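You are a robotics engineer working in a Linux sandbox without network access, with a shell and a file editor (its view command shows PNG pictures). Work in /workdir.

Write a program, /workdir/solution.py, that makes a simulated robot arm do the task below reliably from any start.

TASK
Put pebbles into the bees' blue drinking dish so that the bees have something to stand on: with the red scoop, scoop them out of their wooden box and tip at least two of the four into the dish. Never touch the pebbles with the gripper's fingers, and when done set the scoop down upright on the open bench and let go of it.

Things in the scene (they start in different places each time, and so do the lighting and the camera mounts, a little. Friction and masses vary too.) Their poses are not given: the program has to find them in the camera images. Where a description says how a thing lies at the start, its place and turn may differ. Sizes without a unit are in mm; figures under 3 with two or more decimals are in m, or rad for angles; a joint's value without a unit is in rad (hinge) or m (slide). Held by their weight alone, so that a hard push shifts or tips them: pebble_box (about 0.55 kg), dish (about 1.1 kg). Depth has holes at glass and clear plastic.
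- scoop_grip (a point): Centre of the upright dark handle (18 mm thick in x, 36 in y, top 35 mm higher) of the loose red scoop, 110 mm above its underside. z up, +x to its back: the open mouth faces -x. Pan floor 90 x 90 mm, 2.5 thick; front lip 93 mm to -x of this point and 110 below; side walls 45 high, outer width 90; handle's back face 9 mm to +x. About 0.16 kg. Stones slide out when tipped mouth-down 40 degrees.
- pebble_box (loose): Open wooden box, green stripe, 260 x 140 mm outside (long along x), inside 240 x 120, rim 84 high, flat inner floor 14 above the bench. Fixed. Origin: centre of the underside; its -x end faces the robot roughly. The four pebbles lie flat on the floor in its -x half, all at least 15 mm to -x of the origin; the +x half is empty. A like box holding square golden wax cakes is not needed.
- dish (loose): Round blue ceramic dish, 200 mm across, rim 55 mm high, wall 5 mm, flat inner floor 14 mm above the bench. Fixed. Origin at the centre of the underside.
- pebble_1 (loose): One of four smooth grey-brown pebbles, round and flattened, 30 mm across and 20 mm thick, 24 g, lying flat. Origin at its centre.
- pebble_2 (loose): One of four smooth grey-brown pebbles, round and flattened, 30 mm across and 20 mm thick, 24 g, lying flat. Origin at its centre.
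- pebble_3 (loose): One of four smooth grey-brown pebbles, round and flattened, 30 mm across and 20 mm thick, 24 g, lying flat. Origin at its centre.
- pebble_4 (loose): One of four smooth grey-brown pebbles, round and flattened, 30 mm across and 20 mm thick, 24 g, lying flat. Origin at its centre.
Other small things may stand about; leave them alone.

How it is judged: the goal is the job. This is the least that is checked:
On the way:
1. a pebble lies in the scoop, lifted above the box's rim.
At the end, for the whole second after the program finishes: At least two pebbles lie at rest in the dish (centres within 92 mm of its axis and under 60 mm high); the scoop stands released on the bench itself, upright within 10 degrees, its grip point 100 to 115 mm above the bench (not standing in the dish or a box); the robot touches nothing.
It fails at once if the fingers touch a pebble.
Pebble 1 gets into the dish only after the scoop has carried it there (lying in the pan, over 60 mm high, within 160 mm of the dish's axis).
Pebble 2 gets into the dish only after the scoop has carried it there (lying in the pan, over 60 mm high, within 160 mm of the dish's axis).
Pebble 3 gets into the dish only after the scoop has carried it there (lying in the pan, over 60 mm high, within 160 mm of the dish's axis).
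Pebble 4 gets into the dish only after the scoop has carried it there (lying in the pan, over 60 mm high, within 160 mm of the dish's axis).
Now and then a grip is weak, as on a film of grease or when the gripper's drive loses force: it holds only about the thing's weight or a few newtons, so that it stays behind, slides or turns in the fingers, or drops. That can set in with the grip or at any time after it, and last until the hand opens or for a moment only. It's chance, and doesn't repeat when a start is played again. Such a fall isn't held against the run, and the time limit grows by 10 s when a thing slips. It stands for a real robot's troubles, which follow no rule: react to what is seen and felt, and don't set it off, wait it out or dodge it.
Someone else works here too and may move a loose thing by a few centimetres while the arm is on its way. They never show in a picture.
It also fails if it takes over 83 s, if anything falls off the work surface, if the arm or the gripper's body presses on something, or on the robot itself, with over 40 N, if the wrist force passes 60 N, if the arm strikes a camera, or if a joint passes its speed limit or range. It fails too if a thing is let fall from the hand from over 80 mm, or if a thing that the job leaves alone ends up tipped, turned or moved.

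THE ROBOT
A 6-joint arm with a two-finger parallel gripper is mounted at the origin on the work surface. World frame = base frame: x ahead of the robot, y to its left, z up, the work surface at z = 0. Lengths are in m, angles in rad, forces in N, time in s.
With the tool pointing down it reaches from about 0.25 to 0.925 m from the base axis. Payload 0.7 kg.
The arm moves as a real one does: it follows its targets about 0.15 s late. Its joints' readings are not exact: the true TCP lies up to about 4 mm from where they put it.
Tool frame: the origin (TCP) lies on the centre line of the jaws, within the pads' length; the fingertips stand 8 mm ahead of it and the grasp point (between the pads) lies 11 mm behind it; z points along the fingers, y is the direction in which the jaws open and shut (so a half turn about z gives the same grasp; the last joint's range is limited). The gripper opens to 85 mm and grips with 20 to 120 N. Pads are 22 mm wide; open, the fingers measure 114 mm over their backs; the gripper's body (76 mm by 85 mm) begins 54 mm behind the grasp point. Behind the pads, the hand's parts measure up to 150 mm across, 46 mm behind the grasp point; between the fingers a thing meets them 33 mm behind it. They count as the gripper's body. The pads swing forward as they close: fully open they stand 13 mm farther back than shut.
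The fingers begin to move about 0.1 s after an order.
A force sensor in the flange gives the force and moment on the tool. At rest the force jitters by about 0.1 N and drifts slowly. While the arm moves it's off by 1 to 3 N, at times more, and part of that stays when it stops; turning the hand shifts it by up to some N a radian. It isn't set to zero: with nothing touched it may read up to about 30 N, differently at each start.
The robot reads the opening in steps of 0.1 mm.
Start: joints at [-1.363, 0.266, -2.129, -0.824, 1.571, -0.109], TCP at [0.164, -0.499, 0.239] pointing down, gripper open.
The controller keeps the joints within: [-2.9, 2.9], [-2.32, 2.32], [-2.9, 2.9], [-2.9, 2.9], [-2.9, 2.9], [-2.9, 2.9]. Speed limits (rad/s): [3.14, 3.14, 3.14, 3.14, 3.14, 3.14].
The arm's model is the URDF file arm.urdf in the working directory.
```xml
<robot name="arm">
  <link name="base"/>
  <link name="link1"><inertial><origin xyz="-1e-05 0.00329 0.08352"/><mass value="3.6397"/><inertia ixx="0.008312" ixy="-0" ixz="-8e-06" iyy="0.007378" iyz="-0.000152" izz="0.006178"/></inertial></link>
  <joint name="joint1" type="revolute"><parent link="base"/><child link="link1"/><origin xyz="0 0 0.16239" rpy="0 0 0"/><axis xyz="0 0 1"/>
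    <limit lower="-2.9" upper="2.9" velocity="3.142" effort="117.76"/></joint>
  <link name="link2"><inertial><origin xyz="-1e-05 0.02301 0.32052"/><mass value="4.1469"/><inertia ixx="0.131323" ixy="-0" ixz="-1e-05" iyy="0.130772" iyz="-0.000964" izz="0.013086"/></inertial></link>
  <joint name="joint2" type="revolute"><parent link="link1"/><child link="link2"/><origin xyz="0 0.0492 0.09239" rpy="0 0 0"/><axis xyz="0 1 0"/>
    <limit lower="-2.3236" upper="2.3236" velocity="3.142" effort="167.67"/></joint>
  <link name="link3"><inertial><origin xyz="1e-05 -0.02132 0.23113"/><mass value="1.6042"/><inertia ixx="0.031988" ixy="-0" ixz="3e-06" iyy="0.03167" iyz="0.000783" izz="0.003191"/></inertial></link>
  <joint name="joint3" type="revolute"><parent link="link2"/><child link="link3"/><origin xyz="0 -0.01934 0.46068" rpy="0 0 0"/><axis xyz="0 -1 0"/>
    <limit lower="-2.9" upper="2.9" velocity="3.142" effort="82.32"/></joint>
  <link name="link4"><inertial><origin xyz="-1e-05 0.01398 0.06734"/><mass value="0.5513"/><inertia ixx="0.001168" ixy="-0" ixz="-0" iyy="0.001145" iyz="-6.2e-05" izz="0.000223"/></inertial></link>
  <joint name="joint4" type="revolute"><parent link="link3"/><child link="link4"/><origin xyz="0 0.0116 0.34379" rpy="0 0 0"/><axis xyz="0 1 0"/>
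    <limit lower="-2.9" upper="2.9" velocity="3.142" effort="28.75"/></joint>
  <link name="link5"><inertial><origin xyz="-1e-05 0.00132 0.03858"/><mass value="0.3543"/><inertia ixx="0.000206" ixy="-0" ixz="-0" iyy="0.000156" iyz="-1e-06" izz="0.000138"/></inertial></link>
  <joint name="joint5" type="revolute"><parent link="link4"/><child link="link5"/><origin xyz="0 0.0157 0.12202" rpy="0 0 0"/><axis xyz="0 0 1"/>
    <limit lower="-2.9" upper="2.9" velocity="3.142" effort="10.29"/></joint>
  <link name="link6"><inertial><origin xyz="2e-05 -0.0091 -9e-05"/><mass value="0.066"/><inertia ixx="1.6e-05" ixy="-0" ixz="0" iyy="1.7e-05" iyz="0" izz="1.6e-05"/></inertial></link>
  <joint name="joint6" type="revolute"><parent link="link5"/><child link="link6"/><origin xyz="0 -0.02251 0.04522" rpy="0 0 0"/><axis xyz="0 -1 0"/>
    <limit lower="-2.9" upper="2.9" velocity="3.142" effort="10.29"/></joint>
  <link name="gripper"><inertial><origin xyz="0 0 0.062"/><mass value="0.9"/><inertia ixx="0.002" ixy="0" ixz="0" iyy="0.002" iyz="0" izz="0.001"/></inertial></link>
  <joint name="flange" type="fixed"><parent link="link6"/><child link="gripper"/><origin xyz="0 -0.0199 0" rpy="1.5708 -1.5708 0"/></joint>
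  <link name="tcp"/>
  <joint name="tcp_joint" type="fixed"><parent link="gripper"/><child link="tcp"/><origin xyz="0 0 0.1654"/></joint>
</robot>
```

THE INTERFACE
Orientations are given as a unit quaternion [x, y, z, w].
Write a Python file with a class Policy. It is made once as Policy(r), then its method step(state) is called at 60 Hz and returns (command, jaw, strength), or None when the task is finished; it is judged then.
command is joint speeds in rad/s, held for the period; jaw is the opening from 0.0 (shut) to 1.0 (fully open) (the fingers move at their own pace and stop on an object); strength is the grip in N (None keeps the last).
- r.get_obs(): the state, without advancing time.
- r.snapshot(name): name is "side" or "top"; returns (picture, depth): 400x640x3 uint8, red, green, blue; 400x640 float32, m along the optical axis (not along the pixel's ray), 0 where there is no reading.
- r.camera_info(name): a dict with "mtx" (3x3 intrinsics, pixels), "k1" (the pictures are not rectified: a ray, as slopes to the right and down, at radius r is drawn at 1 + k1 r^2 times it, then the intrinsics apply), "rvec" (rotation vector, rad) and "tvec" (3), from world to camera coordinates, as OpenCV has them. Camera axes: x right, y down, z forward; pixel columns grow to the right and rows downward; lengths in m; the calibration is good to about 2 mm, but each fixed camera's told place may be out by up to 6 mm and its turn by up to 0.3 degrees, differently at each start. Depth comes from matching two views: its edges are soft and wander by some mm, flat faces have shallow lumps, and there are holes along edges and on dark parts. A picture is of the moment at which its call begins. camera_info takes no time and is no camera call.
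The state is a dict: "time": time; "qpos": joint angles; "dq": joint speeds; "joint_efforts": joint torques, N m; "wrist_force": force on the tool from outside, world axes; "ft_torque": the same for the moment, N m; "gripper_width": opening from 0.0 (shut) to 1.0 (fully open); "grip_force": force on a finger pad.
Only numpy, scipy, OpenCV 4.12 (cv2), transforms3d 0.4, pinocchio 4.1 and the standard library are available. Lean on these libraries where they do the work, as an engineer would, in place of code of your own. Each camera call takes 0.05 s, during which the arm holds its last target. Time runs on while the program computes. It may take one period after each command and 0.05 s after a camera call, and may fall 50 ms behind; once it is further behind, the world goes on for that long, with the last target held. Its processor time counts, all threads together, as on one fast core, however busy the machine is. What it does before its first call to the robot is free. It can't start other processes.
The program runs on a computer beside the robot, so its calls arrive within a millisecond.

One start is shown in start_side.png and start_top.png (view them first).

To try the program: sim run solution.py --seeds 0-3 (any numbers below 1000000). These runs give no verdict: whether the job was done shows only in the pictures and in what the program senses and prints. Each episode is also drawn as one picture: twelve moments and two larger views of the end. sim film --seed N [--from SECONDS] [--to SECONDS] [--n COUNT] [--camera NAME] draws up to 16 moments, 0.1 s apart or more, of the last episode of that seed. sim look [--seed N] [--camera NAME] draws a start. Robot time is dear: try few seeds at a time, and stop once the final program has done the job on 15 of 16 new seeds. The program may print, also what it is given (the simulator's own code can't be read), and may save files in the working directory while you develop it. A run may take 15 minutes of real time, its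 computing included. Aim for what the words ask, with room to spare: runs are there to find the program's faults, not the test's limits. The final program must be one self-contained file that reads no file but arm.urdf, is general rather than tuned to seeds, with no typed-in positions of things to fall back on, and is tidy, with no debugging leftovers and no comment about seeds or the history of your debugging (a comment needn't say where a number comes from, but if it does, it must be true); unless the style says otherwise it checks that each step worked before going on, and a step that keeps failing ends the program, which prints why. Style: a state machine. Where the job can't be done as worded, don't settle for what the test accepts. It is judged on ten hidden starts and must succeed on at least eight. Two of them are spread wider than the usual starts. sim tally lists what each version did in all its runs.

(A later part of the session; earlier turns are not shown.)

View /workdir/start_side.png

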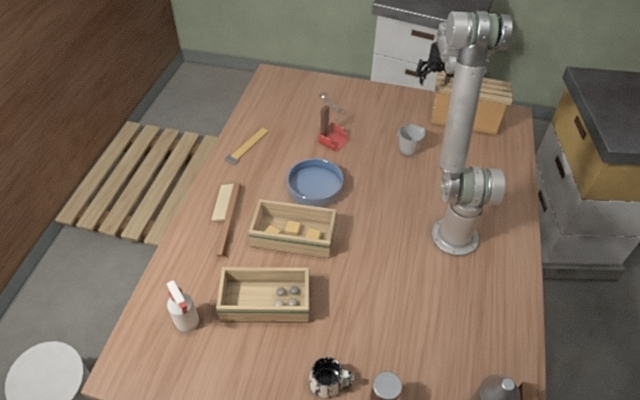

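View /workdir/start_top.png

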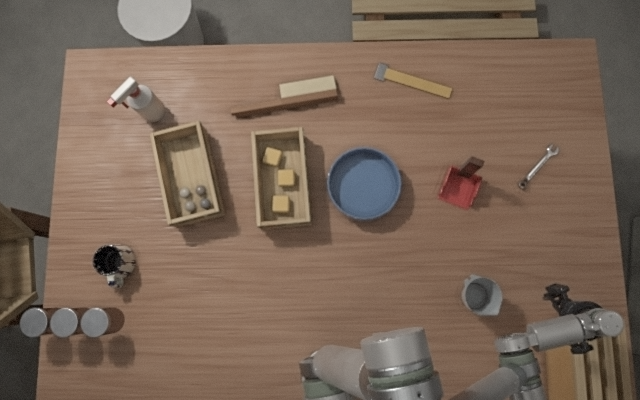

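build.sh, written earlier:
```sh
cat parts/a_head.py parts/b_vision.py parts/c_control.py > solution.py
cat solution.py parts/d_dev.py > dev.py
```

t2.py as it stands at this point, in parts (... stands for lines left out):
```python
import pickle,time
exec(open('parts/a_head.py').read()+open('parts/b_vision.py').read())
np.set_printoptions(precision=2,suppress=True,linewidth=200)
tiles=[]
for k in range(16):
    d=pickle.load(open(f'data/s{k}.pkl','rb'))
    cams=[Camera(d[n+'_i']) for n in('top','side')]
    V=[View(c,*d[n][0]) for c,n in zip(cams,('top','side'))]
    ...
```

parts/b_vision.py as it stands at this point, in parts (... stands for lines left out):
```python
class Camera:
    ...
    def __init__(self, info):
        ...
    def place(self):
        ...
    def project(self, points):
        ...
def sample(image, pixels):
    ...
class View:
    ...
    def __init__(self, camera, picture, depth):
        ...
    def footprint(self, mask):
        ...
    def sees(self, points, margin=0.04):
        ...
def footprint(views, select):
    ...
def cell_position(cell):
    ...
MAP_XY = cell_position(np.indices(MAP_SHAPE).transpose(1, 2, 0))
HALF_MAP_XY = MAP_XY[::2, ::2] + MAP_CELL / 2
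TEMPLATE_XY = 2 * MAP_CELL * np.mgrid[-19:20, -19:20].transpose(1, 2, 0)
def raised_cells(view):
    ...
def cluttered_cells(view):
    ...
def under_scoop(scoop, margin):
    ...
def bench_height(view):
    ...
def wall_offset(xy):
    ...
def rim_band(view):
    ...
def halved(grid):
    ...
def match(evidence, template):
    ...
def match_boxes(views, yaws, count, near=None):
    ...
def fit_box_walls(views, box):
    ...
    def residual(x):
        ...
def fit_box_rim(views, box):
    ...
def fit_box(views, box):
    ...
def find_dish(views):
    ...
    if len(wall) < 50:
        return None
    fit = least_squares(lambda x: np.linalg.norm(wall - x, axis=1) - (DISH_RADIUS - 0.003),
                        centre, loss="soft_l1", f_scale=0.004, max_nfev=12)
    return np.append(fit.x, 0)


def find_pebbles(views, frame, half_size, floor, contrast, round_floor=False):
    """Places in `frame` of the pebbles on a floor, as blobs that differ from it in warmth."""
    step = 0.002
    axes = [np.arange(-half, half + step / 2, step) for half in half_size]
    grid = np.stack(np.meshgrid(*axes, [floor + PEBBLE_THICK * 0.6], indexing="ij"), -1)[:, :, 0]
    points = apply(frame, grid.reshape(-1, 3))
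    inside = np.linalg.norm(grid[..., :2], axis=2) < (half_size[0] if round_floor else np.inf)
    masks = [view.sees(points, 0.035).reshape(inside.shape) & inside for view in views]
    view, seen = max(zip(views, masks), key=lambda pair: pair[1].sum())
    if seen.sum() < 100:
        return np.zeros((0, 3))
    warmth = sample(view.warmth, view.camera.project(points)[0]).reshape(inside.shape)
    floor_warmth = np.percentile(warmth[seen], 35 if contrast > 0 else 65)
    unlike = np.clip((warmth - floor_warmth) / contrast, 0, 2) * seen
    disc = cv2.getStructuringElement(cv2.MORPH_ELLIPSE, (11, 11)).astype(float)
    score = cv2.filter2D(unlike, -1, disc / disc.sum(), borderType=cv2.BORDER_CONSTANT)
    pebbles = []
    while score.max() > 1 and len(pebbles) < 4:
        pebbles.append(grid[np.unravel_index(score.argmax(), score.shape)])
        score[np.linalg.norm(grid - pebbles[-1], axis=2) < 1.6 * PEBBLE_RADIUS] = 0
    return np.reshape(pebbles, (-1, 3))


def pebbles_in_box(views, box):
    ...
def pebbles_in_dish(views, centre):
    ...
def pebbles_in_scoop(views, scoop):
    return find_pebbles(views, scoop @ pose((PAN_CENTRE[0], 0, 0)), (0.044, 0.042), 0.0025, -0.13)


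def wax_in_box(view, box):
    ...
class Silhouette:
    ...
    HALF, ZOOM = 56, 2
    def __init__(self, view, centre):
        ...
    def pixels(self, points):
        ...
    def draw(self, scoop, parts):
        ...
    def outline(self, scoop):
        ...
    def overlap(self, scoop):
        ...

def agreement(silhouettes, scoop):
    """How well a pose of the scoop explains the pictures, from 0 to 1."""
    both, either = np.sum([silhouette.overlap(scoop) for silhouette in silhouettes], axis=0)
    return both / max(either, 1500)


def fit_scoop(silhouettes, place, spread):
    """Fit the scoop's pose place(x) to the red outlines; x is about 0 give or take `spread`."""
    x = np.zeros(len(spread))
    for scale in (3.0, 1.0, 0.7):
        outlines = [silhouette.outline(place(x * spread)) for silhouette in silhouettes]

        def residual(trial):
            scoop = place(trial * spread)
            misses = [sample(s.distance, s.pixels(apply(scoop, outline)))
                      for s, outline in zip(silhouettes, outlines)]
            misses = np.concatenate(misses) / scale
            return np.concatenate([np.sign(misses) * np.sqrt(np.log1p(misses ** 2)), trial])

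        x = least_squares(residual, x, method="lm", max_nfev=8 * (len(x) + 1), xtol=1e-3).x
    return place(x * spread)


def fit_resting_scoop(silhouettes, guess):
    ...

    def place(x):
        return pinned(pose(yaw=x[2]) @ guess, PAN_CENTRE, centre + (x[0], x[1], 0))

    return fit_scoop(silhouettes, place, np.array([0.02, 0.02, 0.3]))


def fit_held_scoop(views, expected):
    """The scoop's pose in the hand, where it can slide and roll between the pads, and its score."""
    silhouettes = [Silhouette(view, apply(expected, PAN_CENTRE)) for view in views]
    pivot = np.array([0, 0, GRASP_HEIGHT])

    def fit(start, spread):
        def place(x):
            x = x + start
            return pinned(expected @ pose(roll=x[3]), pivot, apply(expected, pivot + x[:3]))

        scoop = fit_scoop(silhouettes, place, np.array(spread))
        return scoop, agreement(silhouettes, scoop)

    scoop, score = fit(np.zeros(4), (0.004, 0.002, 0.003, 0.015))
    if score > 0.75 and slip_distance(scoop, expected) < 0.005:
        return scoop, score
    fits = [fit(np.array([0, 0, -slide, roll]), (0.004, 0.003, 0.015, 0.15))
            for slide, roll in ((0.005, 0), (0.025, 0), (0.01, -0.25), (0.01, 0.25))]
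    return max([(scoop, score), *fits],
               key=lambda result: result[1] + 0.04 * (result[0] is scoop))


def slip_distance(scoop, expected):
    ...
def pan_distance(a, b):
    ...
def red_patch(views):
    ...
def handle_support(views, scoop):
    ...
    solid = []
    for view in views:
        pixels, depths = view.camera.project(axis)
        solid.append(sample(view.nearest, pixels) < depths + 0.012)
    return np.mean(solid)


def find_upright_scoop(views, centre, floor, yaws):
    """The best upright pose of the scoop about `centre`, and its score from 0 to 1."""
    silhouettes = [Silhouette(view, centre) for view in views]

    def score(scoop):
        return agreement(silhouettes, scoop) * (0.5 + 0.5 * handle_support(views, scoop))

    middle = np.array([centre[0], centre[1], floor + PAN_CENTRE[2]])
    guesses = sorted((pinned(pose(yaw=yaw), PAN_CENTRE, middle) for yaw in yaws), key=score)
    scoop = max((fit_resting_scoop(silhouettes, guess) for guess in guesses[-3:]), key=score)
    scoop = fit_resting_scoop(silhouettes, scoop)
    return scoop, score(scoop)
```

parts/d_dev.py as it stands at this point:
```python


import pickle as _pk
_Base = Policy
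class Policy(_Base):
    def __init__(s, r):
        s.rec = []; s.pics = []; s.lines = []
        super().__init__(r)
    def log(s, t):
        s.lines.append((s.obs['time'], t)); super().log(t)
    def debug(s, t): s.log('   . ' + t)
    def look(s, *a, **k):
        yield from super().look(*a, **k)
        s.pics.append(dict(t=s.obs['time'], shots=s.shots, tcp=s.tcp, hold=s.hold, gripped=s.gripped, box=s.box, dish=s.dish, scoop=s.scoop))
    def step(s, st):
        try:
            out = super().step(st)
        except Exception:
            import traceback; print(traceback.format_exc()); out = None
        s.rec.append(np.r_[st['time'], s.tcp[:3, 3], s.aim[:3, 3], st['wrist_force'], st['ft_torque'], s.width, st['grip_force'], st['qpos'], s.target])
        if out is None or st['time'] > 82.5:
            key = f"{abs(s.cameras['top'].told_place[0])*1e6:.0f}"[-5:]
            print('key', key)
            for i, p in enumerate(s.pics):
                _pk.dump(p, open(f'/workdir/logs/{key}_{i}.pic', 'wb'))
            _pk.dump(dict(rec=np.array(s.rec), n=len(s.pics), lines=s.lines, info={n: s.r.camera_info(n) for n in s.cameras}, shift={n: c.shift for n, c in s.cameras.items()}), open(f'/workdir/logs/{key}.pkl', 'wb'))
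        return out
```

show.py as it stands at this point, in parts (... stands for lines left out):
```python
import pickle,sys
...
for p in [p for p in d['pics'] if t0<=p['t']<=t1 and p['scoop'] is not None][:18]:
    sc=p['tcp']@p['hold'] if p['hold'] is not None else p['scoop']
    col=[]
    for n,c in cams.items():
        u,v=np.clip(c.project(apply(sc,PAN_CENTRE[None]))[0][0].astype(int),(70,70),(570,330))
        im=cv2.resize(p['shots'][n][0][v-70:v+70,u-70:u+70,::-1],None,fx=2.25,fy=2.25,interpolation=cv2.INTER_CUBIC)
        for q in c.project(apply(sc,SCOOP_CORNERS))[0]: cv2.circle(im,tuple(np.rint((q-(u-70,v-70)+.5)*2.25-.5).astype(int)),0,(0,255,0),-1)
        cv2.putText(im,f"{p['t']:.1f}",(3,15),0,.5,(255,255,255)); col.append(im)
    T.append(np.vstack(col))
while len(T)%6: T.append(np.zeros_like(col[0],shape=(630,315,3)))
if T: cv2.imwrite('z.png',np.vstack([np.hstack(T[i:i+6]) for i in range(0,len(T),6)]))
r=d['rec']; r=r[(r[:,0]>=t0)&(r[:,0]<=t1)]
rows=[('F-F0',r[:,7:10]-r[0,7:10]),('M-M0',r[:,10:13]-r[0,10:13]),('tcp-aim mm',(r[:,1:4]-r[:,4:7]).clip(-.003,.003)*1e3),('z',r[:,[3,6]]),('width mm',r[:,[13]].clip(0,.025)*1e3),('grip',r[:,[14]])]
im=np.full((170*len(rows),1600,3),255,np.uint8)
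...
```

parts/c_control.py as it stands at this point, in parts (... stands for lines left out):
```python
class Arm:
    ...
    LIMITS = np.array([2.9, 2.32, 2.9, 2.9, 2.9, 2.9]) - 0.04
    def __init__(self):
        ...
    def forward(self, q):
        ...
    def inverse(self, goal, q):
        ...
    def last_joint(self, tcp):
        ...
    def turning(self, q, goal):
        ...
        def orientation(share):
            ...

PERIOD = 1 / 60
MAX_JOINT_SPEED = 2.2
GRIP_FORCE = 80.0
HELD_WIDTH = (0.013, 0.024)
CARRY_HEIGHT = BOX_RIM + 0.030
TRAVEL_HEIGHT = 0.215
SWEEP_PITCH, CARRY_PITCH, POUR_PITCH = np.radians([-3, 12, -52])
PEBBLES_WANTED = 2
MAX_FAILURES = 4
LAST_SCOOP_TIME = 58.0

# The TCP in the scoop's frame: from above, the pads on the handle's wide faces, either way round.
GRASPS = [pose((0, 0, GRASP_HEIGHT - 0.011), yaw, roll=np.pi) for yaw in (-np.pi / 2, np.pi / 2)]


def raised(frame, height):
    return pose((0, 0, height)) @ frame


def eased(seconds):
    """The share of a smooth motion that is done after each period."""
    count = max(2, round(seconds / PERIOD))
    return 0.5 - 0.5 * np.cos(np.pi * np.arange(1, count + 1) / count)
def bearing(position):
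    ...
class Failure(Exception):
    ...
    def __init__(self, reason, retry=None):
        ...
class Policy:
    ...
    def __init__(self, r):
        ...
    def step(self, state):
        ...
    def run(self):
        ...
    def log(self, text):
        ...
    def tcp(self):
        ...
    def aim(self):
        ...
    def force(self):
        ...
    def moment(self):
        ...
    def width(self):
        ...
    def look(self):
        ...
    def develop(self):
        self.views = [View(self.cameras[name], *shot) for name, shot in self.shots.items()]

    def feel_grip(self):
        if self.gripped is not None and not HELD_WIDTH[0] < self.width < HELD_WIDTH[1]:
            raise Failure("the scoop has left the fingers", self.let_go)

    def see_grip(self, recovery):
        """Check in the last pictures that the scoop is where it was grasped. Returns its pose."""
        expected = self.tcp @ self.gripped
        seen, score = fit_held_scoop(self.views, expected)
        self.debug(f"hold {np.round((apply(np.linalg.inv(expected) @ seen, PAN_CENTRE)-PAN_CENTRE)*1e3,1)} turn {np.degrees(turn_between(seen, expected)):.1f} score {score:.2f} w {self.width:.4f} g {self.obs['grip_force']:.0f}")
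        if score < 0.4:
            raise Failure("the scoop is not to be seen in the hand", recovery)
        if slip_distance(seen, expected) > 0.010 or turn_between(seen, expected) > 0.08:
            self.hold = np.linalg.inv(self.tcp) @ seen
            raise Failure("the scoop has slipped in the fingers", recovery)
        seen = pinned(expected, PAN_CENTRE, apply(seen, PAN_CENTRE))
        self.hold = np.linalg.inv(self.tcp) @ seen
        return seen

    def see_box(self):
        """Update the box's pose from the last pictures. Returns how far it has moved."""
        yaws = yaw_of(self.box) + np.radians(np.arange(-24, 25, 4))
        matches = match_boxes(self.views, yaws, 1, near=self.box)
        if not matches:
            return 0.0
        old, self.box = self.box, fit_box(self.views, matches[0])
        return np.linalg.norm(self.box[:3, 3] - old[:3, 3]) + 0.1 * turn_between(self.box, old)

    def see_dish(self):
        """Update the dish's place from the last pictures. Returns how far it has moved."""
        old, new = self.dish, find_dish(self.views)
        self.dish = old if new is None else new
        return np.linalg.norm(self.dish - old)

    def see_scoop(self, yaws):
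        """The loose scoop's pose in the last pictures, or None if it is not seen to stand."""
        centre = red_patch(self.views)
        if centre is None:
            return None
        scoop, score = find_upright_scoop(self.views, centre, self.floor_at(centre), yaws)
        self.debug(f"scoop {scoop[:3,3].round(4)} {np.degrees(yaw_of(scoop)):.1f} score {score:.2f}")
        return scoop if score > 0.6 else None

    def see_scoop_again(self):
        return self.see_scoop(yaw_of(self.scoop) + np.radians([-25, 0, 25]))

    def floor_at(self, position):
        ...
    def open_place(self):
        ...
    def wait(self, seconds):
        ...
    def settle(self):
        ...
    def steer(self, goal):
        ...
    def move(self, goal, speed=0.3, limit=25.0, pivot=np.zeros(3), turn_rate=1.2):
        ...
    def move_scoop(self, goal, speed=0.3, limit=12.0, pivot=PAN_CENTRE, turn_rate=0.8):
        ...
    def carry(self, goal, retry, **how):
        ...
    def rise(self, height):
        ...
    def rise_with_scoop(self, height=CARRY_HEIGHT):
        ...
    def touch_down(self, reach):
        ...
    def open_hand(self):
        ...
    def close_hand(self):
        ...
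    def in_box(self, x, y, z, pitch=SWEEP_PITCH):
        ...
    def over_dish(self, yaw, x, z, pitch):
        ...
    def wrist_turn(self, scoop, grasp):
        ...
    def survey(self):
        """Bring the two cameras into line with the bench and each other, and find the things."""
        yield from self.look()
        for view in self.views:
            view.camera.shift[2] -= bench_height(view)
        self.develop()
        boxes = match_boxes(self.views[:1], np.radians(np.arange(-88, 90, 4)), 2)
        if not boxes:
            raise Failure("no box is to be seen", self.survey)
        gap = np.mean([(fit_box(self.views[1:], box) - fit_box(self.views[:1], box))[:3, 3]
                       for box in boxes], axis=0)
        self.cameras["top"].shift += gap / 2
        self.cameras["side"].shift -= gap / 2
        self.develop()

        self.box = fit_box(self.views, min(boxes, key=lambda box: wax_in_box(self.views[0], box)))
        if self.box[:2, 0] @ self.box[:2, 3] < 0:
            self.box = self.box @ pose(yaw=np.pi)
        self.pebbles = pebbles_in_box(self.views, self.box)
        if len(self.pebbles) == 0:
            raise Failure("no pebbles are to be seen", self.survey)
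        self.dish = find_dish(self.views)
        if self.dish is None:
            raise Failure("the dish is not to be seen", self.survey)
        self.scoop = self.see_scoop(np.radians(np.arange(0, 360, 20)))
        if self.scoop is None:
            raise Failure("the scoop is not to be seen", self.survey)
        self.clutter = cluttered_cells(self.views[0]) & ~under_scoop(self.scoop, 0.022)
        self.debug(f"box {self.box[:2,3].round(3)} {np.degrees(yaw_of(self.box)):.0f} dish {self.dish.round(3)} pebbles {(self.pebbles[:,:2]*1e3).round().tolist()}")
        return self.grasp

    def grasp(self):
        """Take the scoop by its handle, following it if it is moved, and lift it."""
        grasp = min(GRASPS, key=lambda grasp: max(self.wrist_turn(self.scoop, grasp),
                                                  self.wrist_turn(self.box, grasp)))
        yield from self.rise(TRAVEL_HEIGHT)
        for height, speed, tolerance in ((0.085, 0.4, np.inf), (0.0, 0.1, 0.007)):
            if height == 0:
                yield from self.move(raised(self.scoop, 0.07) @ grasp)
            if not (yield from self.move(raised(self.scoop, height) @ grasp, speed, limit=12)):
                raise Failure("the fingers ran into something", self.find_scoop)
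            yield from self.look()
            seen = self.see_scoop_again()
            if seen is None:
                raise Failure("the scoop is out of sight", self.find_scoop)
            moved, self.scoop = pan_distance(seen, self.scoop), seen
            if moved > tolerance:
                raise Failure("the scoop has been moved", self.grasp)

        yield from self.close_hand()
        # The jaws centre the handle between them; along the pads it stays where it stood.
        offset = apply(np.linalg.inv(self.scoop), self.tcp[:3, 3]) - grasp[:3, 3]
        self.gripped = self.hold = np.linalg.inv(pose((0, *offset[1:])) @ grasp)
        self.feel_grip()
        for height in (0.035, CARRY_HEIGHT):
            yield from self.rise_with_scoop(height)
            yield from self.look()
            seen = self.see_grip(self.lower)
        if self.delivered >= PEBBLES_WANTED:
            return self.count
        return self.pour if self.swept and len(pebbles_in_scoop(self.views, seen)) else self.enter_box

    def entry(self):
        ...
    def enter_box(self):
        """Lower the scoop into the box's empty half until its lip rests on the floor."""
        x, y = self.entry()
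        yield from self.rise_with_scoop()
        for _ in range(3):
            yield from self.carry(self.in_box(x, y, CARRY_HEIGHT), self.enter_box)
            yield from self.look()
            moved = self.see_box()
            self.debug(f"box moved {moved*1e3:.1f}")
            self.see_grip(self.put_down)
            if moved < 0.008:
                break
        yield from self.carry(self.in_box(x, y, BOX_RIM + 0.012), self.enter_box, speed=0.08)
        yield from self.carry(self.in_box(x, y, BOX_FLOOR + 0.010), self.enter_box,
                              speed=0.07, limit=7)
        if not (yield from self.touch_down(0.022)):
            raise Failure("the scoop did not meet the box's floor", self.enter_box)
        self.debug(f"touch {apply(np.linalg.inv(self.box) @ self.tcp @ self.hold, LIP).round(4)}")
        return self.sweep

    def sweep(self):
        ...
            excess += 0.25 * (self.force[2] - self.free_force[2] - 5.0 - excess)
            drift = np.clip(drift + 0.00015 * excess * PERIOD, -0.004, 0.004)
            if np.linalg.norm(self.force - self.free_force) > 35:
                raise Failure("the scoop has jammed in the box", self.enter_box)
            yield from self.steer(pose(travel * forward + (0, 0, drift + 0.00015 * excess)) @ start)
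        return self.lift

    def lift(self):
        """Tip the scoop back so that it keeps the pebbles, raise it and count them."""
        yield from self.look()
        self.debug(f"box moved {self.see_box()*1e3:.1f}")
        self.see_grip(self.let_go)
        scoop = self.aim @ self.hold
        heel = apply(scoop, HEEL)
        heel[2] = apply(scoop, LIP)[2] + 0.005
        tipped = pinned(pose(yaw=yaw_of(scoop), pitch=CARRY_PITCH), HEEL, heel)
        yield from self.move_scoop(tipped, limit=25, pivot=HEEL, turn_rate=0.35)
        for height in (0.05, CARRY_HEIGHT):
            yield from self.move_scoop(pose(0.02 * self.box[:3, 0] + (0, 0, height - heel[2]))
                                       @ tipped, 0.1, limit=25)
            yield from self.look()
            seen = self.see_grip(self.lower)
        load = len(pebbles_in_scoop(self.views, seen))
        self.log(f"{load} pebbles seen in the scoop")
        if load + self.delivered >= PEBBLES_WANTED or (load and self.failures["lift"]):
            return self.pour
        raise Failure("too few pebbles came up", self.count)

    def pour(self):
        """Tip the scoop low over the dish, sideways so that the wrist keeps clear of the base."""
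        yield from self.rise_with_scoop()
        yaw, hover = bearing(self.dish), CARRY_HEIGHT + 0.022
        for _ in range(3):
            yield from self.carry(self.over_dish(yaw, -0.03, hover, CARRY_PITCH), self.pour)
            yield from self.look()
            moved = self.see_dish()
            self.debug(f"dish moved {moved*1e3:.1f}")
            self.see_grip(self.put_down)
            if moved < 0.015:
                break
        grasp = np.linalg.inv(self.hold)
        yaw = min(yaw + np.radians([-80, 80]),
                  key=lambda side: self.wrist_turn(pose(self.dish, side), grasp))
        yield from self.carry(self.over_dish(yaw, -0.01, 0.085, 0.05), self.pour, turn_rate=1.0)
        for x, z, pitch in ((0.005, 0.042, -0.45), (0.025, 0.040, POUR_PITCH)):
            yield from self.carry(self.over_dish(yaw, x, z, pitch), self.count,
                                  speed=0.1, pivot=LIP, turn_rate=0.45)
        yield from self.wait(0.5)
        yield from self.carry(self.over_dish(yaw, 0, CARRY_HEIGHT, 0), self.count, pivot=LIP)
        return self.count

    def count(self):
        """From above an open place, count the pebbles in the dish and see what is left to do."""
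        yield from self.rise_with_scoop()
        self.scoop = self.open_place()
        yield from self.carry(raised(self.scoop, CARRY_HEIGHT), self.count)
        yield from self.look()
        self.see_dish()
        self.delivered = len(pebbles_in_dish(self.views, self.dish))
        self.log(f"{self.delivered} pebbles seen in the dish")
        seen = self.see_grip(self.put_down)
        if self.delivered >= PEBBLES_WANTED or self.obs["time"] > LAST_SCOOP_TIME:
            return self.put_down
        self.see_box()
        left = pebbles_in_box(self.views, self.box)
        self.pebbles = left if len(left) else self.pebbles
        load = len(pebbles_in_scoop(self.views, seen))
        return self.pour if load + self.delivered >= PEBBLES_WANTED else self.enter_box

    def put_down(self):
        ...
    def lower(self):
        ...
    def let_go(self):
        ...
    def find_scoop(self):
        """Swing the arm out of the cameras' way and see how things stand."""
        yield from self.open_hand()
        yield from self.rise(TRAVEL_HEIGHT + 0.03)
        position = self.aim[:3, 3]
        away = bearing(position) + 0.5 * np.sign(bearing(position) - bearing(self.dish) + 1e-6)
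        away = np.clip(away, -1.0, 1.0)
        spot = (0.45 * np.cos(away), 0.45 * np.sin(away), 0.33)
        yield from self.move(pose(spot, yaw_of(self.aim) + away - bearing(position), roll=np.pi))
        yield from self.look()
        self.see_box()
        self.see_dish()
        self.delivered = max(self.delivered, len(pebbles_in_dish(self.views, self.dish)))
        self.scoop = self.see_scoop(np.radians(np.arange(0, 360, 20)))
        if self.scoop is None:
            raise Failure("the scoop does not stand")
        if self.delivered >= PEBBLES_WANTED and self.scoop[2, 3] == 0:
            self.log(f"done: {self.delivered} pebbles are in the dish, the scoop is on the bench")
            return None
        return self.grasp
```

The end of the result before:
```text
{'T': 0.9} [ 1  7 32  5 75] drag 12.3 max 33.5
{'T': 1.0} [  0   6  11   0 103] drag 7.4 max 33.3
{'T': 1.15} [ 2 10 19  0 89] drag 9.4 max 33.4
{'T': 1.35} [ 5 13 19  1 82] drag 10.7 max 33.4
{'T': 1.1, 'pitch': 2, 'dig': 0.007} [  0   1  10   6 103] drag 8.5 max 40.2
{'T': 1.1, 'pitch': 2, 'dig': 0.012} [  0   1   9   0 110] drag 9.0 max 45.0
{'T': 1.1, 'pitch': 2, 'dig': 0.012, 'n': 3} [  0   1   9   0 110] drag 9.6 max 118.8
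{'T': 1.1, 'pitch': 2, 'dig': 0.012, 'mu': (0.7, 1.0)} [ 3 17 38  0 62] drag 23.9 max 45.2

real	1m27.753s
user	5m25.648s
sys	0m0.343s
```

```bash
cd /workdir; python - <<'E'
s=open('parts/b_vision.py').read()
a=s.index("def fit_scoop("); b=s.index("def fit_held_scoop")
s=s[:a]+'''def handle_offset(points):
    """How far points in the scoop's frame lie outside the handle."""
    return np.max(np.abs(points - HANDLE_PART.mean(axis=0)) - np.ptp(HANDLE_PART, axis=0) / 2, axis=1)


def fit_scoop(silhouettes, place, spread, cloud=np.zeros((0, 3))):
    """Fit the scoop's pose place(x) to the red outlines, and its handle to a cloud of points.

    x is expected to be 0, give or take `spread`.
    """
    x = np.zeros(len(spread))
    for scale in (3.0, 1.0, 0.7):
        scoop = place(x * spread)
        outlines = [silhouette.outline(scoop) for silhouette in silhouettes]
        local = apply(np.linalg.inv(scoop), cloud)
        handle = cloud[(handle_offset(local) < 0.005 + 0.005 * scale) & (local[:, 2] > 0.085)]
        handle = handle[::len(handle) // 60 + 1]

        def residual(trial):
            scoop = place(trial * spread)
            misses = [sample(s.distance, s.pixels(apply(scoop, outline)))
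                      for s, outline in zip(silhouettes, outlines)]
            misses.append(handle_offset(apply(np.linalg.inv(scoop), handle)) / 0.005)
            misses = np.concatenate(misses) / scale
            return np.concatenate([np.sign(misses) * np.sqrt(np.log1p(misses ** 2)), trial])

        x = least_squares(residual, x, method="lm", max_nfev=8 * (len(x) + 1), xtol=1e-3).x
    return place(x * spread)


def fit_loose_scoop(silhouettes, cloud, guess, free):
    """Refine the pose of a loose scoop: in the level plane only, or `free` in all six ways."""
    centre = apply(guess, PAN_CENTRE)

    def place(x):
        yaw, dx, dy, dz, pitch, roll = x if free else (*x, 0, 0, 0)
        return pinned(pose(yaw=yaw, pitch=pitch, roll=roll) @ guess, PAN_CENTRE, centre + (dx, dy, dz))

    spread = np.array([0.3, 0.02, 0.02, 0.008, 0.15, 0.15])
    return fit_scoop(silhouettes, place, spread if free else spread[:3], cloud)


'''+s[b:]
a=s.index("def find_upright_scoop")
s=s[:a]+'''def locate_scoop(views, centre, floor, attitudes):
    """The best pose of a loose scoop about `centre`, and its score from 0 to 1.

    The search starts from each of `attitudes` at rest on `floor`. A pose that is not at rest
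    like that, as on a pebble or a rim, is preferred only if it fits clearly better.
    """
    silhouettes = [Silhouette(view, centre) for view in views]
    cloud = np.vstack([view.points[view.on_map & (view.height > floor + 0.012)] for view in views])
    cloud = cloud[np.linalg.norm(cloud - centre, axis=1) < 0.18]

    def score(scoop):
        return agreement(silhouettes, scoop) * (0.5 + 0.5 * handle_support(views, scoop))

    def at_rest(attitude):
        scoop = pinned(attitude, PAN_CENTRE, centre)
        scoop[2, 3] += floor - apply(scoop, SCOOP_CORNERS)[:, 2].min()
        return scoop

    guesses = sorted(map(at_rest, attitudes), key=score)[-3:]
    fits = [fit_loose_scoop(silhouettes, cloud, guess, False) for guess in guesses]
    level = fit_loose_scoop(silhouettes, cloud, max(fits, key=score), False)
    if score(level) > 0.87:
        return level, score(level)
    free = max((fit_loose_scoop(silhouettes, cloud, fit, True) for fit in fits), key=score)
    free = fit_loose_scoop(silhouettes, cloud, free, True)
    best = free if score(free) > score(level) + 0.07 else level
    return best, score(best)
'''
s=s.replace("def find_pebbles(views, frame, half_size, floor, contrast, round_floor=False):","def find_pebbles(views, frame, half_size, floor, contrast, round_floor=False):")
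s=s.replace("frame = scoop","frame = scoop")
s=s.replace('''    return find_pebbles(views, scoop @ pose((PAN_CENTRE[0], 0, 0)), (0.044, 0.042), 0.0025, -0.13)''','''    return find_pebbles(views, scoop @ pose((-0.054, 0, 0)), (0.040, 0.040), 0.0025, -0.15)''')
open('parts/b_vision.py','w').write(s)
E
cat > t5.py <<'E'
import pickle,sys,glob,time
exec(open('parts/a_head.py').read()+open('parts/b_vision.py').read())
np.set_printoptions(precision=1,suppress=True,linewidth=200)
def load(key):
    d=pickle.load(open(f'logs/{key}.pkl','rb'))
    cams={n:Camera(i) for n,i in d['info'].items()}
    for n in cams: cams[n].shift=d['shift'][n]
    for i in range(d['n']):
        p=pickle.load(open(f'logs/{key}_{i}.pic','rb'))
        yield p,[View(cams[n],*p['shots'][n]) for n in cams]
def tile(V,sc,txt):
    col=[]
    for v in V:
        c=v.camera
        u,w=np.clip(c.project(apply(sc,PAN_CENTRE[None]))[0][0].astype(int),(52,52),(588,348))
        im=cv2.resize(v.rgb[w-52:w+52,u-52:u+52,::-1].astype(np.uint8),None,fx=3,fy=3,interpolation=cv2.INTER_CUBIC)
        for q in c.project(apply(sc,np.vstack([PAN_EDGES[::2],edge_points(HANDLE_PART,.012)])))[0]: cv2.circle(im,tuple(np.rint((q-(u-52,w-52)+.5)*3-.5).astype(int)),0,(0,255,0),-1)
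        cv2.putText(im,txt,(3,15),0,.5,(255,255,255)); col.append(im)
    return np.vstack(col)
def sheet(T):
    while len(T)%6: T.append(T[0]*0)
    cv2.imwrite('z.png',np.vstack([np.hstack(T[i:i+6]) for i in range(0,len(T),6)]))
if __name__=='__main__':
  T=[]
  for key in sys.argv[1:]:
    for p,V in load(key):
        if p['gripped'] is None:
            c=red_patch(V); fl=.014 if p['box'] is not None and wall_offset(apply(np.linalg.inv(p['box']),c)[:2])<0 else 0
            t=time.process_time()
            sc,s=locate_scoop(V,c,fl,[pose(yaw=y) for y in np.radians(np.arange(0,360,20))])
            print(key,round(p['t'],1),'loose',apply(sc,np.array([0,0,.12]))*1e3,np.degrees([yaw_of(sc),tilt_of(sc)]),round(s,2),round(time.process_time()-t,2))
            if key==sys.argv[1] and p['t']>10: T.append(tile(V,sc,f"{p['t']:.1f}"))
        else:
            e=p['tcp']@p['gripped']; sc,s=fit_held_scoop(V,e)
            print(key,round(p['t'],1),'held',round(s,2),round(slip_distance(sc,e)*1e3,1),len(pebbles_in_scoop(V,sc)))
  sheet(T)
E
OMP_NUM_THREADS=1 python t5.py 11273 24851 02051 38147
```

View /workdir/z.png

```text
11273 0.2 loose [ 462.1 -102.   120. ] [14.1  0. ] 0.93 0.2
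11273 2.6 loose [ 464.5 -103.2  111.3] [13.7  1.9] 0.89 0.52
11273 4.0 loose [460.4 -98.2 120. ] [16.2  0. ] 0.86 0.49
11273 5.7 held 0.88 3.2 0
11273 6.8 held 0.91 3.1 0
11273 8.3 held 0.92 1.9 0
11273 13.5 held 0.81 16.7 0
11273 16.6 loose [ 475.3 -379.2  134. ] [-6.1  0. ] 0.84 0.58
11273 18.2 loose [ 471.3 -378.8  134. ] [-6.2  0. ] 0.83 0.43
11273 19.6 loose [ 471.7 -378.7  134. ] [-5.3  0. ] 0.81 0.58
11273 21.2 held 0.85 3.6 1
11273 22.2 held 0.94 10.3 1
11273 26.8 loose [ 480.4 -381.5  132.1] [-9.3  7.4] 0.92 0.42
24851 0.2 loose [538.4  47.7 120. ] [4.8 0. ] 0.91 0.2
24851 3.6 loose [525.7  70.3 120. ] [3.9 0. ] 0.88 0.2
24851 5.1 loose [525.6  68.2 120. ] [6.1 0. ] 0.88 0.21
24851 6.8 held 0.88 1.2 0
24851 7.9 held 0.89 2.5 0
24851 9.3 held 0.88 8.0 0
24851 14.5 held 0.72 2.8 2
24851 16.2 held 0.89 3.5 4
24851 17.2 held 0.91 3.8 4
24851 19.9 held 0.92 5.4 4
24851 28.1 held 0.88 4.8 0
24851 34.5 loose [377.4  27.1 120. ] [1.6 0. ] 0.93 0.19
02051 0.2 loose [533.6 135.  120. ] [0.2 0. ] 0.92 0.2
02051 3.5 loose [534.3 133.6 120. ] [-3.  0.] 0.93 0.23
02051 4.9 loose [534.3 132.7 120. ] [-3.3  0. ] 0.92 0.2
02051 6.5 held 0.92 2.2 0
02051 7.6 held 0.92 3.4 0
02051 9.0 held 0.9 2.2 0
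02051 14.2 held 0.7 0.8 2
02051 15.8 held 0.86 0.9 3
02051 16.9 held 0.91 1.4 3
02051 19.4 held 0.9 3.8 3
02051 26.8 held 0.93 2.9 0
02051 33.3 loose [ 386.9 -556.   120. ] [-27.6   0. ] 0.93 0.2
38147 0.2 loose [582.3 147.4 120. ] [11.6  0. ] 0.92 0.2
38147 2.9 loose [583.1 146.8 120. ] [6.8 0. ] 0.91 0.21
38147 4.2 loose [583. 147. 120.] [8.4 0. ] 0.91 0.19
38147 5.9 held 0.91 1.9 0
38147 7.0 held 0.93 4.6 0
38147 8.4 held 0.91 3.9 0
38147 13.8 held 0.49 1.6 1
38147 15.4 held 0.84 0.9 3
38147 16.5 held 0.89 5.1 4
38147 17.9 held 0.91 4.8 3
38147 24.8 held 0.9 3.9 0
38147 31.4 loose [ 670.2 -286.5  120. ] [-11.9   0. ] 0.94 0.2
```

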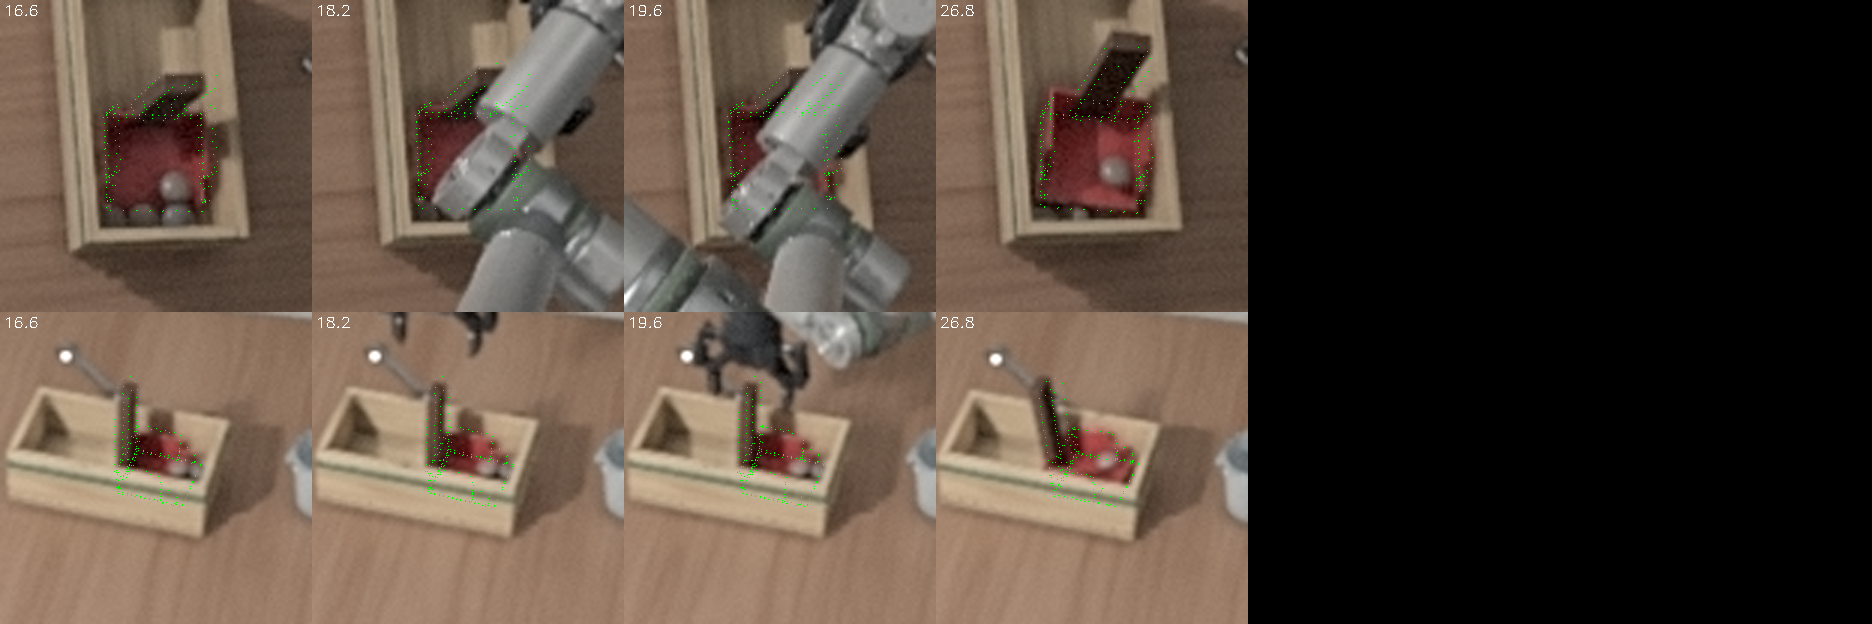

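```bash
cd /workdir; cat > t6.py <<'E'
from t5 import *
T=[]
for key,ts in (('24851',(9.3,19.9,28.1)),('38147',(7.0,16.5)),('11273',(22.2,))):
  for p,V in load(key):
    if round(p['t'],1) in ts:
        e=p['tcp']@p['gripped']; sc,s=fit_held_scoop(V,e); D=np.linalg.inv(e)@sc
        S=[Silhouette(v,apply(e,PAN_CENTRE)) for v in V]
        print(p['t'],(apply(D,PAN_CENTRE)-PAN_CENTRE)*1e3,np.degrees(D[2,1]),s,agreement(S,e),[len(x.outline(e)) for x in S])
        col=[]
        for x in S:
            im=cv2.resize(x.view.rgb[x.corner[1]:x.corner[1]+112,x.corner[0]:x.corner[0]+112,::-1].astype(np.uint8),None,fx=4,fy=4,interpolation=cv2.INTER_CUBIC)
            cv2.drawContours(im,[c*2 for c in cv2.findContours(x.filled.astype(np.uint8),0,1)[0]],-1,(255,255,255))
            for ff,c in((e,(255,0,0)),(sc,(0,255,0))):
              for q in x.pixels(apply(ff,x.outline(ff))): cv2.circle(im,tuple(np.rint((q+.5)*2-.5).astype(int)),1,c,-1)
            col.append(im[70:380,70:380])
        T.append(np.vstack(col))
sheet(T)
E
python t6.py
```

View /workdir/z.png

```text
9.3333 [0.  7.4 3. ] 0.29336998310702916 0.8763415772281848 0.8577818910997995 [44, 98]
19.875 [-0.   5.4 -0.5] 0.9130698173087082 0.9189228742865506 0.8538845331432644 [106, 98]
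28.15 [-3.1  4.4 -2. ] 0.6881176998644175 0.8842707340324119 0.8645052473763118 [96, 99]
6.9583 [-3.1  4.4 -1.4] 0.6278769537665908 0.9324045407636739 0.8874095989480605 [50, 94]
16.4583 [-2.4  5.  -0.7] 0.15975952571790372 0.8892926356589147 0.8847283406754772 [26, 96]
22.25 [-1.9 10.2 -1. ] 2.4678506573193975 0.9370704467353952 0.7746124842899036 [54, 90]
```

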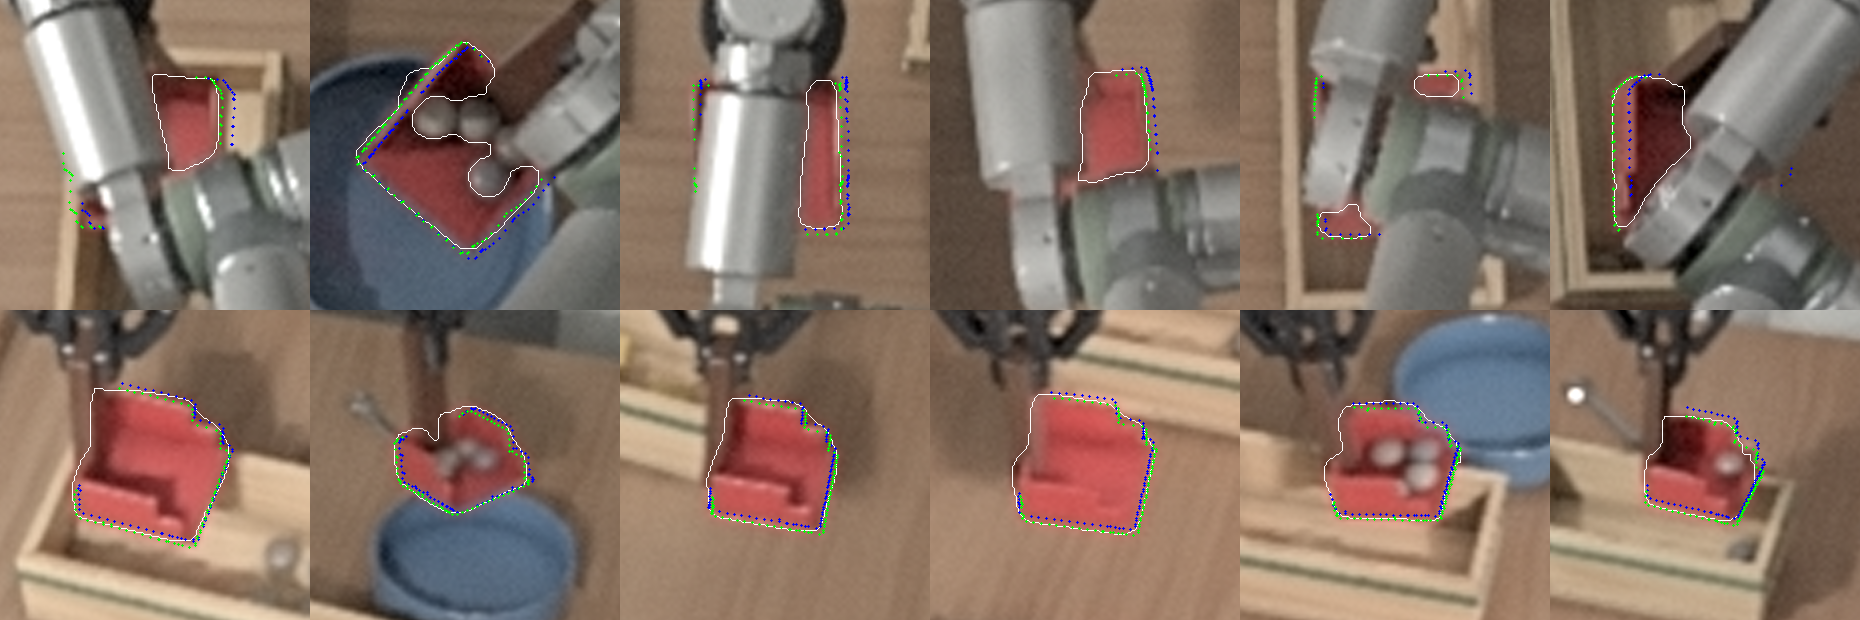

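```bash
cd /workdir; python - <<'E'
s=open('parts/b_vision.py').read()
s=s.replace('''    best = free if score(free) > score(level) + 0.07 else level
''','''    free[2, 3] += max(0, floor - apply(free, SCOOP_CORNERS)[:, 2].min())
    tilted = np.linalg.norm(free[2, :3] - level[2, :3]) > 0.08
    best = free if tilted and score(free) > score(level) + 0.05 else level
''')
s=s.replace("(0.004, 0.002, 0.003, 0.015))","(0.004, 0.003, 0.003, 0.012))")
s=s.replace("2.5e","2.5e").replace("0.0025, -0.15)","0.0025, -0.14)")
open('parts/b_vision.py','w').write(s)

s=open('parts/c_control.py').read()
a=s.index("    def see_grip("); b=s.index("    def see_box(")
s=s[:a]+'''    def see_grip(self, recovery, tolerance=0.010):
        """Check in the last pictures that the scoop is where it was grasped. Returns its pose."""
        gripped, expected = self.tcp @ self.gripped, self.tcp @ self.hold
        seen, score = fit_held_scoop(self.views, expected)
        self.debug(f"hold {np.round((apply(np.linalg.inv(gripped) @ seen, PAN_CENTRE)-PAN_CENTRE)*1e3,1)} turn {np.degrees(turn_between(seen, gripped)):.1f} score {score:.2f} w {self.width:.4f} g {self.obs['grip_force']:.0f}")
        if score < 0.4:
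            raise Failure("the scoop is not to be seen in the hand", recovery)
        if slip_distance(seen, gripped) > tolerance or turn_between(seen, gripped) > 0.09:
            self.hold = np.linalg.inv(self.tcp) @ seen
            raise Failure("the scoop has slipped in the fingers", recovery)
        seen = pinned(gripped, PAN_CENTRE, apply(seen, PAN_CENTRE))
        self.hold = np.linalg.inv(self.tcp) @ seen
        return seen

'''+s[b:]
s=s.replace("find_upright_scoop(self.views, centre, self.floor_at(centre), yaws)","locate_scoop(self.views, centre, self.floor_at(centre), attitudes)")
s=s.replace("def see_scoop(self, yaws):","def see_scoop(self, attitudes):").replace("is not seen to stand","is not recognised")
s=s.replace("{np.degrees(yaw_of(scoop)):.1f} score","{np.degrees(yaw_of(scoop)):.1f} tilt {np.degrees(tilt_of(scoop)):.1f} score")
s=s.replace("self.see_scoop(yaw_of(self.scoop) + np.radians([-25, 0, 25]))","self.see_scoop([pose(yaw=turn) @ self.scoop for turn in np.radians([-25, 0, 25])])")
s=s.replace("self.see_scoop(np.radians(np.arange(0, 360, 20)))","self.see_scoop(UPRIGHT)")
s=s.replace("\n\ndef raised(","UPRIGHT = [pose(yaw=yaw) for yaw in np.radians(np.arange(0, 360, 20))]\n\n\ndef raised(")
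s=s.replace("np.radians([-3, 12, -52])","np.radians([-2.5, 12, -52])")
s=s.replace('''        for height in (0.035, CARRY_HEIGHT):
            yield from self.rise_with_scoop(height)
            yield from self.look()
            seen = self.see_grip(self.lower)
''','''        yield from self.rise_with_scoop()
        yield from self.look()
        on_bench = self.floor_at(self.scoop[:3, 3]) == 0
        seen = self.see_grip(self.lower if on_bench else self.put_down, tolerance=0.013)
        self.gripped = self.hold
''')
a=s.index("    def lift(self)"); b=s.index("        load = len(")
s=s[:a]+'''    def lift(self):
        """Tip the scoop back so that it keeps the pebbles, raise it and count them.

        If the box has slid, pebbles are caught on edge between the lip and the wall. The lip
        then digs on as it rises, which rolls them into the pan.
        """
        yield from self.look()
        slid = self.see_box()
        self.debug(f"box moved {slid*1e3:.1f}")
        dig = 0.012 if slid > 0.009 else 0.0
        scoop, backward = self.aim @ self.hold, self.box[:3, 0]
        heel = apply(scoop, HEEL) - dig * backward
        heel[2] = apply(scoop, LIP)[2] + 0.005
        tipped = pinned(pose(yaw=yaw_of(scoop), pitch=CARRY_PITCH), HEEL, heel)
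        yield from self.carry(tipped, self.count, limit=30, pivot=HEEL, turn_rate=0.32)
        yield from self.carry(pose(0.025 * backward + (0, 0, CARRY_HEIGHT - heel[2])) @ tipped,
                              self.count, speed=0.09, limit=30)
        yield from self.look()
        seen = self.see_grip(self.put_down)
'''+s[b:]
open('parts/c_control.py','w').write(s)
E
sh build.sh; rm logs/*; time sim run dev.py --seeds 5,7-17 > run1.txt; grep -v -e ' s  [a-z_]*$' -e 'drawn' run1.txt | cut -c1-190 | grep -v '\. \(hold\|scoop\|touch\|dish\)'
```

```text
seed 5: ran (33.17 s, 1.1 s of it while the program computed)
  peaks (forces smoothed over 0.04 s; joint_speed as a share of its limit): {'wrist_N': 12.16, 'joint_speed': 0.42}
  printed:
      0.2 s     . box [ 0.499 -0.368] -4 dish [0.527 0.101 0.   ] pebbles [[-82.0, -24.0], [-44.0, -24.0], [-50.0, 24.0], [-84.0, 18.0]]
      7.9 s     . box moved 0.6
     13.2 s     . box moved 0.8
     15.4 s  3 pebbles seen in the scoop
     25.0 s  4 pebbles seen in the dish
     31.6 s  done: 4 pebbles are in the dish, the scoop is on the bench
    key 11273
seed 7: ran (14.96 s, 1.96 s of it while the program computed)
  peaks (forces smoothed over 0.04 s; joint_speed as a share of its limit): {'wrist_N': 1.19, 'joint_speed': 0.3}
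  printed:
      0.2 s     . box [ 0.5   -0.139] -9 dish [0.447 0.177 0.   ] pebbles [[-86.0, -26.0], [-46.0, 28.0], [-84.0, 24.0], [-46.0, -22.0]]
      4.0 s  grasp failed: the scoop has been moved
      7.2 s  grasp failed: the scoop has been moved
     10.3 s  grasp failed: the scoop has been moved
     13.5 s  grasp failed: the scoop has been moved
     13.5 s  giving up, because the scoop has been moved
    key 98598
seed 8: ran (35.02 s, 1.42 s of it while the program computed)
  peaks (forces smoothed over 0.04 s; joint_speed as a share of its limit): {'wrist_N': 12.71, 'joint_speed': 0.56}; upsets: ['scoop was moved 16 mm at 3.4 s']
  printed:
      0.2 s     . box [ 0.453 -0.167] 2 dish [ 0.439 -0.371  0.   ] pebbles [[-88.0, -24.0], [-48.0, 22.0], [-86.0, 24.0], [-46.0, -24.0]]
      4.4 s  grasp failed: the scoop has been moved
     11.4 s     . box moved 0.5
     16.5 s     . box moved 6.0
     18.7 s  4 pebbles seen in the scoop
     27.1 s  4 pebbles seen in the dish
     33.4 s  done: 4 pebbles are in the dish, the scoop is on the bench
    key 30819
seed 9: ran (36.16 s, 1.18 s of it while the program computed)
  peaks (forces smoothed over 0.04 s; joint_speed as a share of its limit): {'wrist_N': 3.98, 'joint_speed': 0.49}; upsets: ['scoop was moved 22 mm at 2.8 s']
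  printed:
      0.1 s     . box [0.527 0.128] 4 dish [ 0.482 -0.377  0.   ] pebbles [[-82.0, -16.0], [-48.0, -18.0], [-44.0, 20.0], [-86.0, 24.0]]
      3.9 s  grasp failed: the scoop has been moved
     10.9 s     . box moved 0.6
     16.2 s     . box moved 1.9
     18.5 s  3 pebbles seen in the scoop
     27.4 s  4 pebbles seen in the dish
     34.6 s  done: 4 pebbles are in the dish, the scoop is on the bench
    key 10758
seed 10: ran (49.7 s, 2.33 s of it while the program computed)
  peaks (forces smoothed over 0.04 s; joint_speed as a share of its limit): {'wrist_N': 9.33, 'joint_speed': 0.65}
  printed:
      0.1 s     . box [0.522 0.373] -5 dish [0.523 0.072 0.   ] pebbles [[-88.0, -16.0], [-48.0, 22.0], [-88.0, 26.0], [-48.0, -22.0]]
      9.1 s     . box moved 0.8
     14.1 s     . box moved 8.3
     16.3 s  4 pebbles seen in the scoop
     17.9 s  pour failed: the scoop has slipped in the fingers
     42.0 s  4 pebbles seen in the dish
     48.2 s  done: 4 pebbles are in the dish, the scoop is on the bench
    key 37271
seed 11: ran (31.77 s, 1.11 s of it while the program computed)
  peaks (forces smoothed over 0.04 s; joint_speed as a share of its limit): {'wrist_N': 12.73, 'joint_speed': 0.44}
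  printed:
      0.2 s     . box [ 0.482 -0.162] -13 dish [0.509 0.282 0.   ] pebbles [[-86.0, -22.0], [-50.0, 22.0], [-82.0, 20.0], [-46.0, -24.0]]
      7.4 s     . box moved 0.8
     12.6 s     . box moved 2.7
     14.8 s  3 pebbles seen in the scoop
     24.2 s  4 pebbles seen in the dish
     30.1 s  done: 4 pebbles are in the dish, the scoop is on the bench
    key 07353
seed 12: ran (34.51 s, 1.02 s of it while the program computed)
  peaks (forces smoothed over 0.04 s; joint_speed as a share of its limit): {'wrist_N': 12.52, 'joint_speed': 0.56}
  printed:
      0.2 s     . box [ 0.537 -0.082] -4 dish [ 0.413 -0.343  0.   ] pebbles [[-86.0, -16.0], [-46.0, 24.0], [-88.0, 18.0], [-44.0, -18.0]]
      9.0 s     . box moved 0.8
     14.3 s     . box moved 5.1
     16.5 s  2 pebbles seen in the scoop
     26.1 s  2 pebbles seen in the dish
     33.0 s  done: 4 pebbles are in the dish, the scoop is on the bench
    key 18871
seed 13: ran (31.76 s, 0.79 s of it while the program computed)
  peaks (forces smoothed over 0.04 s; joint_speed as a share of its limit): {'wrist_N': 12.68, 'joint_speed': 0.42}; upsets: ['scoop was moved 32 mm at 1.2 s']
  printed:
      0.2 s     . box [0.526 0.082] -5 dish [ 0.477 -0.119  0.   ] pebbles [[-80.0, -20.0], [-82.0, 20.0], [-50.0, 20.0], [-48.0, -18.0]]
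      7.8 s     . box moved 1.9
     13.0 s     . box moved 0.7
     15.2 s  2 pebbles seen in the scoop
     24.1 s  4 pebbles seen in the dish
     30.3 s  done: 4 pebbles are in the dish, the scoop is on the bench
    key 35449
seed 14: ran (35.6 s, 2.15 s of it while the program computed)
  peaks (forces smoothed over 0.04 s; joint_speed as a share of its limit): {'wrist_N': 11.51, 'joint_speed': 0.45}
  printed:
      0.2 s     . box [0.542 0.292] 5 dish [0.467 0.055 0.   ] pebbles [[-84.0, -22.0], [-48.0, 24.0], [-80.0, 20.0], [-42.0, -18.0]]
      4.2 s  grasp failed: the scoop has been moved
     12.2 s     . box moved 0.7
     16.6 s     . box moved 2.1
     18.7 s  4 pebbles seen in the scoop
     27.6 s  4 pebbles seen in the dish
     34.0 s  done: 4 pebbles are in the dish, the scoop is on the bench
    key 31547
seed 15: ran (33.67 s, 1.13 s of it while the program computed)
  peaks (forces smoothed over 0.04 s; joint_speed as a share of its limit): {'wrist_N': 13.43, 'joint_speed': 0.41}
  printed:
      0.1 s     . box [0.511 0.337] -9 dish [ 0.503 -0.065  0.   ] pebbles [[-44.0, 24.0], [-84.0, -16.0], [-84.0, 28.0], [-46.0, -16.0]]
      8.5 s     . box moved 1.2
     13.5 s     . box moved 1.1
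     15.7 s  4 pebbles seen in the scoop
     25.1 s  4 pebbles seen in the dish
     25.1 s  count failed: the scoop has slipped in the fingers
     32.2 s  done: 4 pebbles are in the dish, the scoop is on the bench
    key 07811
seed 16: ran (32.97 s, 0.59 s of it while the program computed)
  peaks (forces smoothed over 0.04 s; joint_speed as a share of its limit): {'wrist_N': 12.99, 'joint_speed': 0.51}; upsets: ['scoop was moved 20 mm at 2.3 s']
  printed:
      0.2 s     . box [ 0.513 -0.125] -1 dish [0.527 0.083 0.   ] pebbles [[-84.0, -24.0], [-42.0, 18.0], [-86.0, 16.0], [-48.0, -18.0]]
      8.8 s     . box moved 0.7
     14.2 s     . box moved 1.3
     16.4 s  3 pebbles seen in the scoop
     25.2 s  4 pebbles seen in the dish
     31.5 s  done: 4 pebbles are in the dish, the scoop is on the bench
    key 09887
seed 17: ran (33.57 s, 0.63 s of it while the program computed)
  peaks (forces smoothed over 0.04 s; joint_speed as a share of its limit): {'wrist_N': 12.88, 'joint_speed': 0.58}
  printed:
      0.2 s     . box [ 0.471 -0.275] 1 dish [0.523 0.105 0.   ] pebbles [[-86.0, -20.0], [-48.0, 18.0], [-48.0, -16.0], [-88.0, 18.0]]
      9.1 s     . box moved 0.4
     14.3 s     . box moved 1.2
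     16.5 s  3 pebbles seen in the scoop
     25.7 s  4 pebbles seen in the dish
     32.1 s  done: 4 pebbles are in the dish, the scoop is on the bench
    key 38404
12 run

real	6m3.040s
user	0m0.031s
sys	0m0.015s
```

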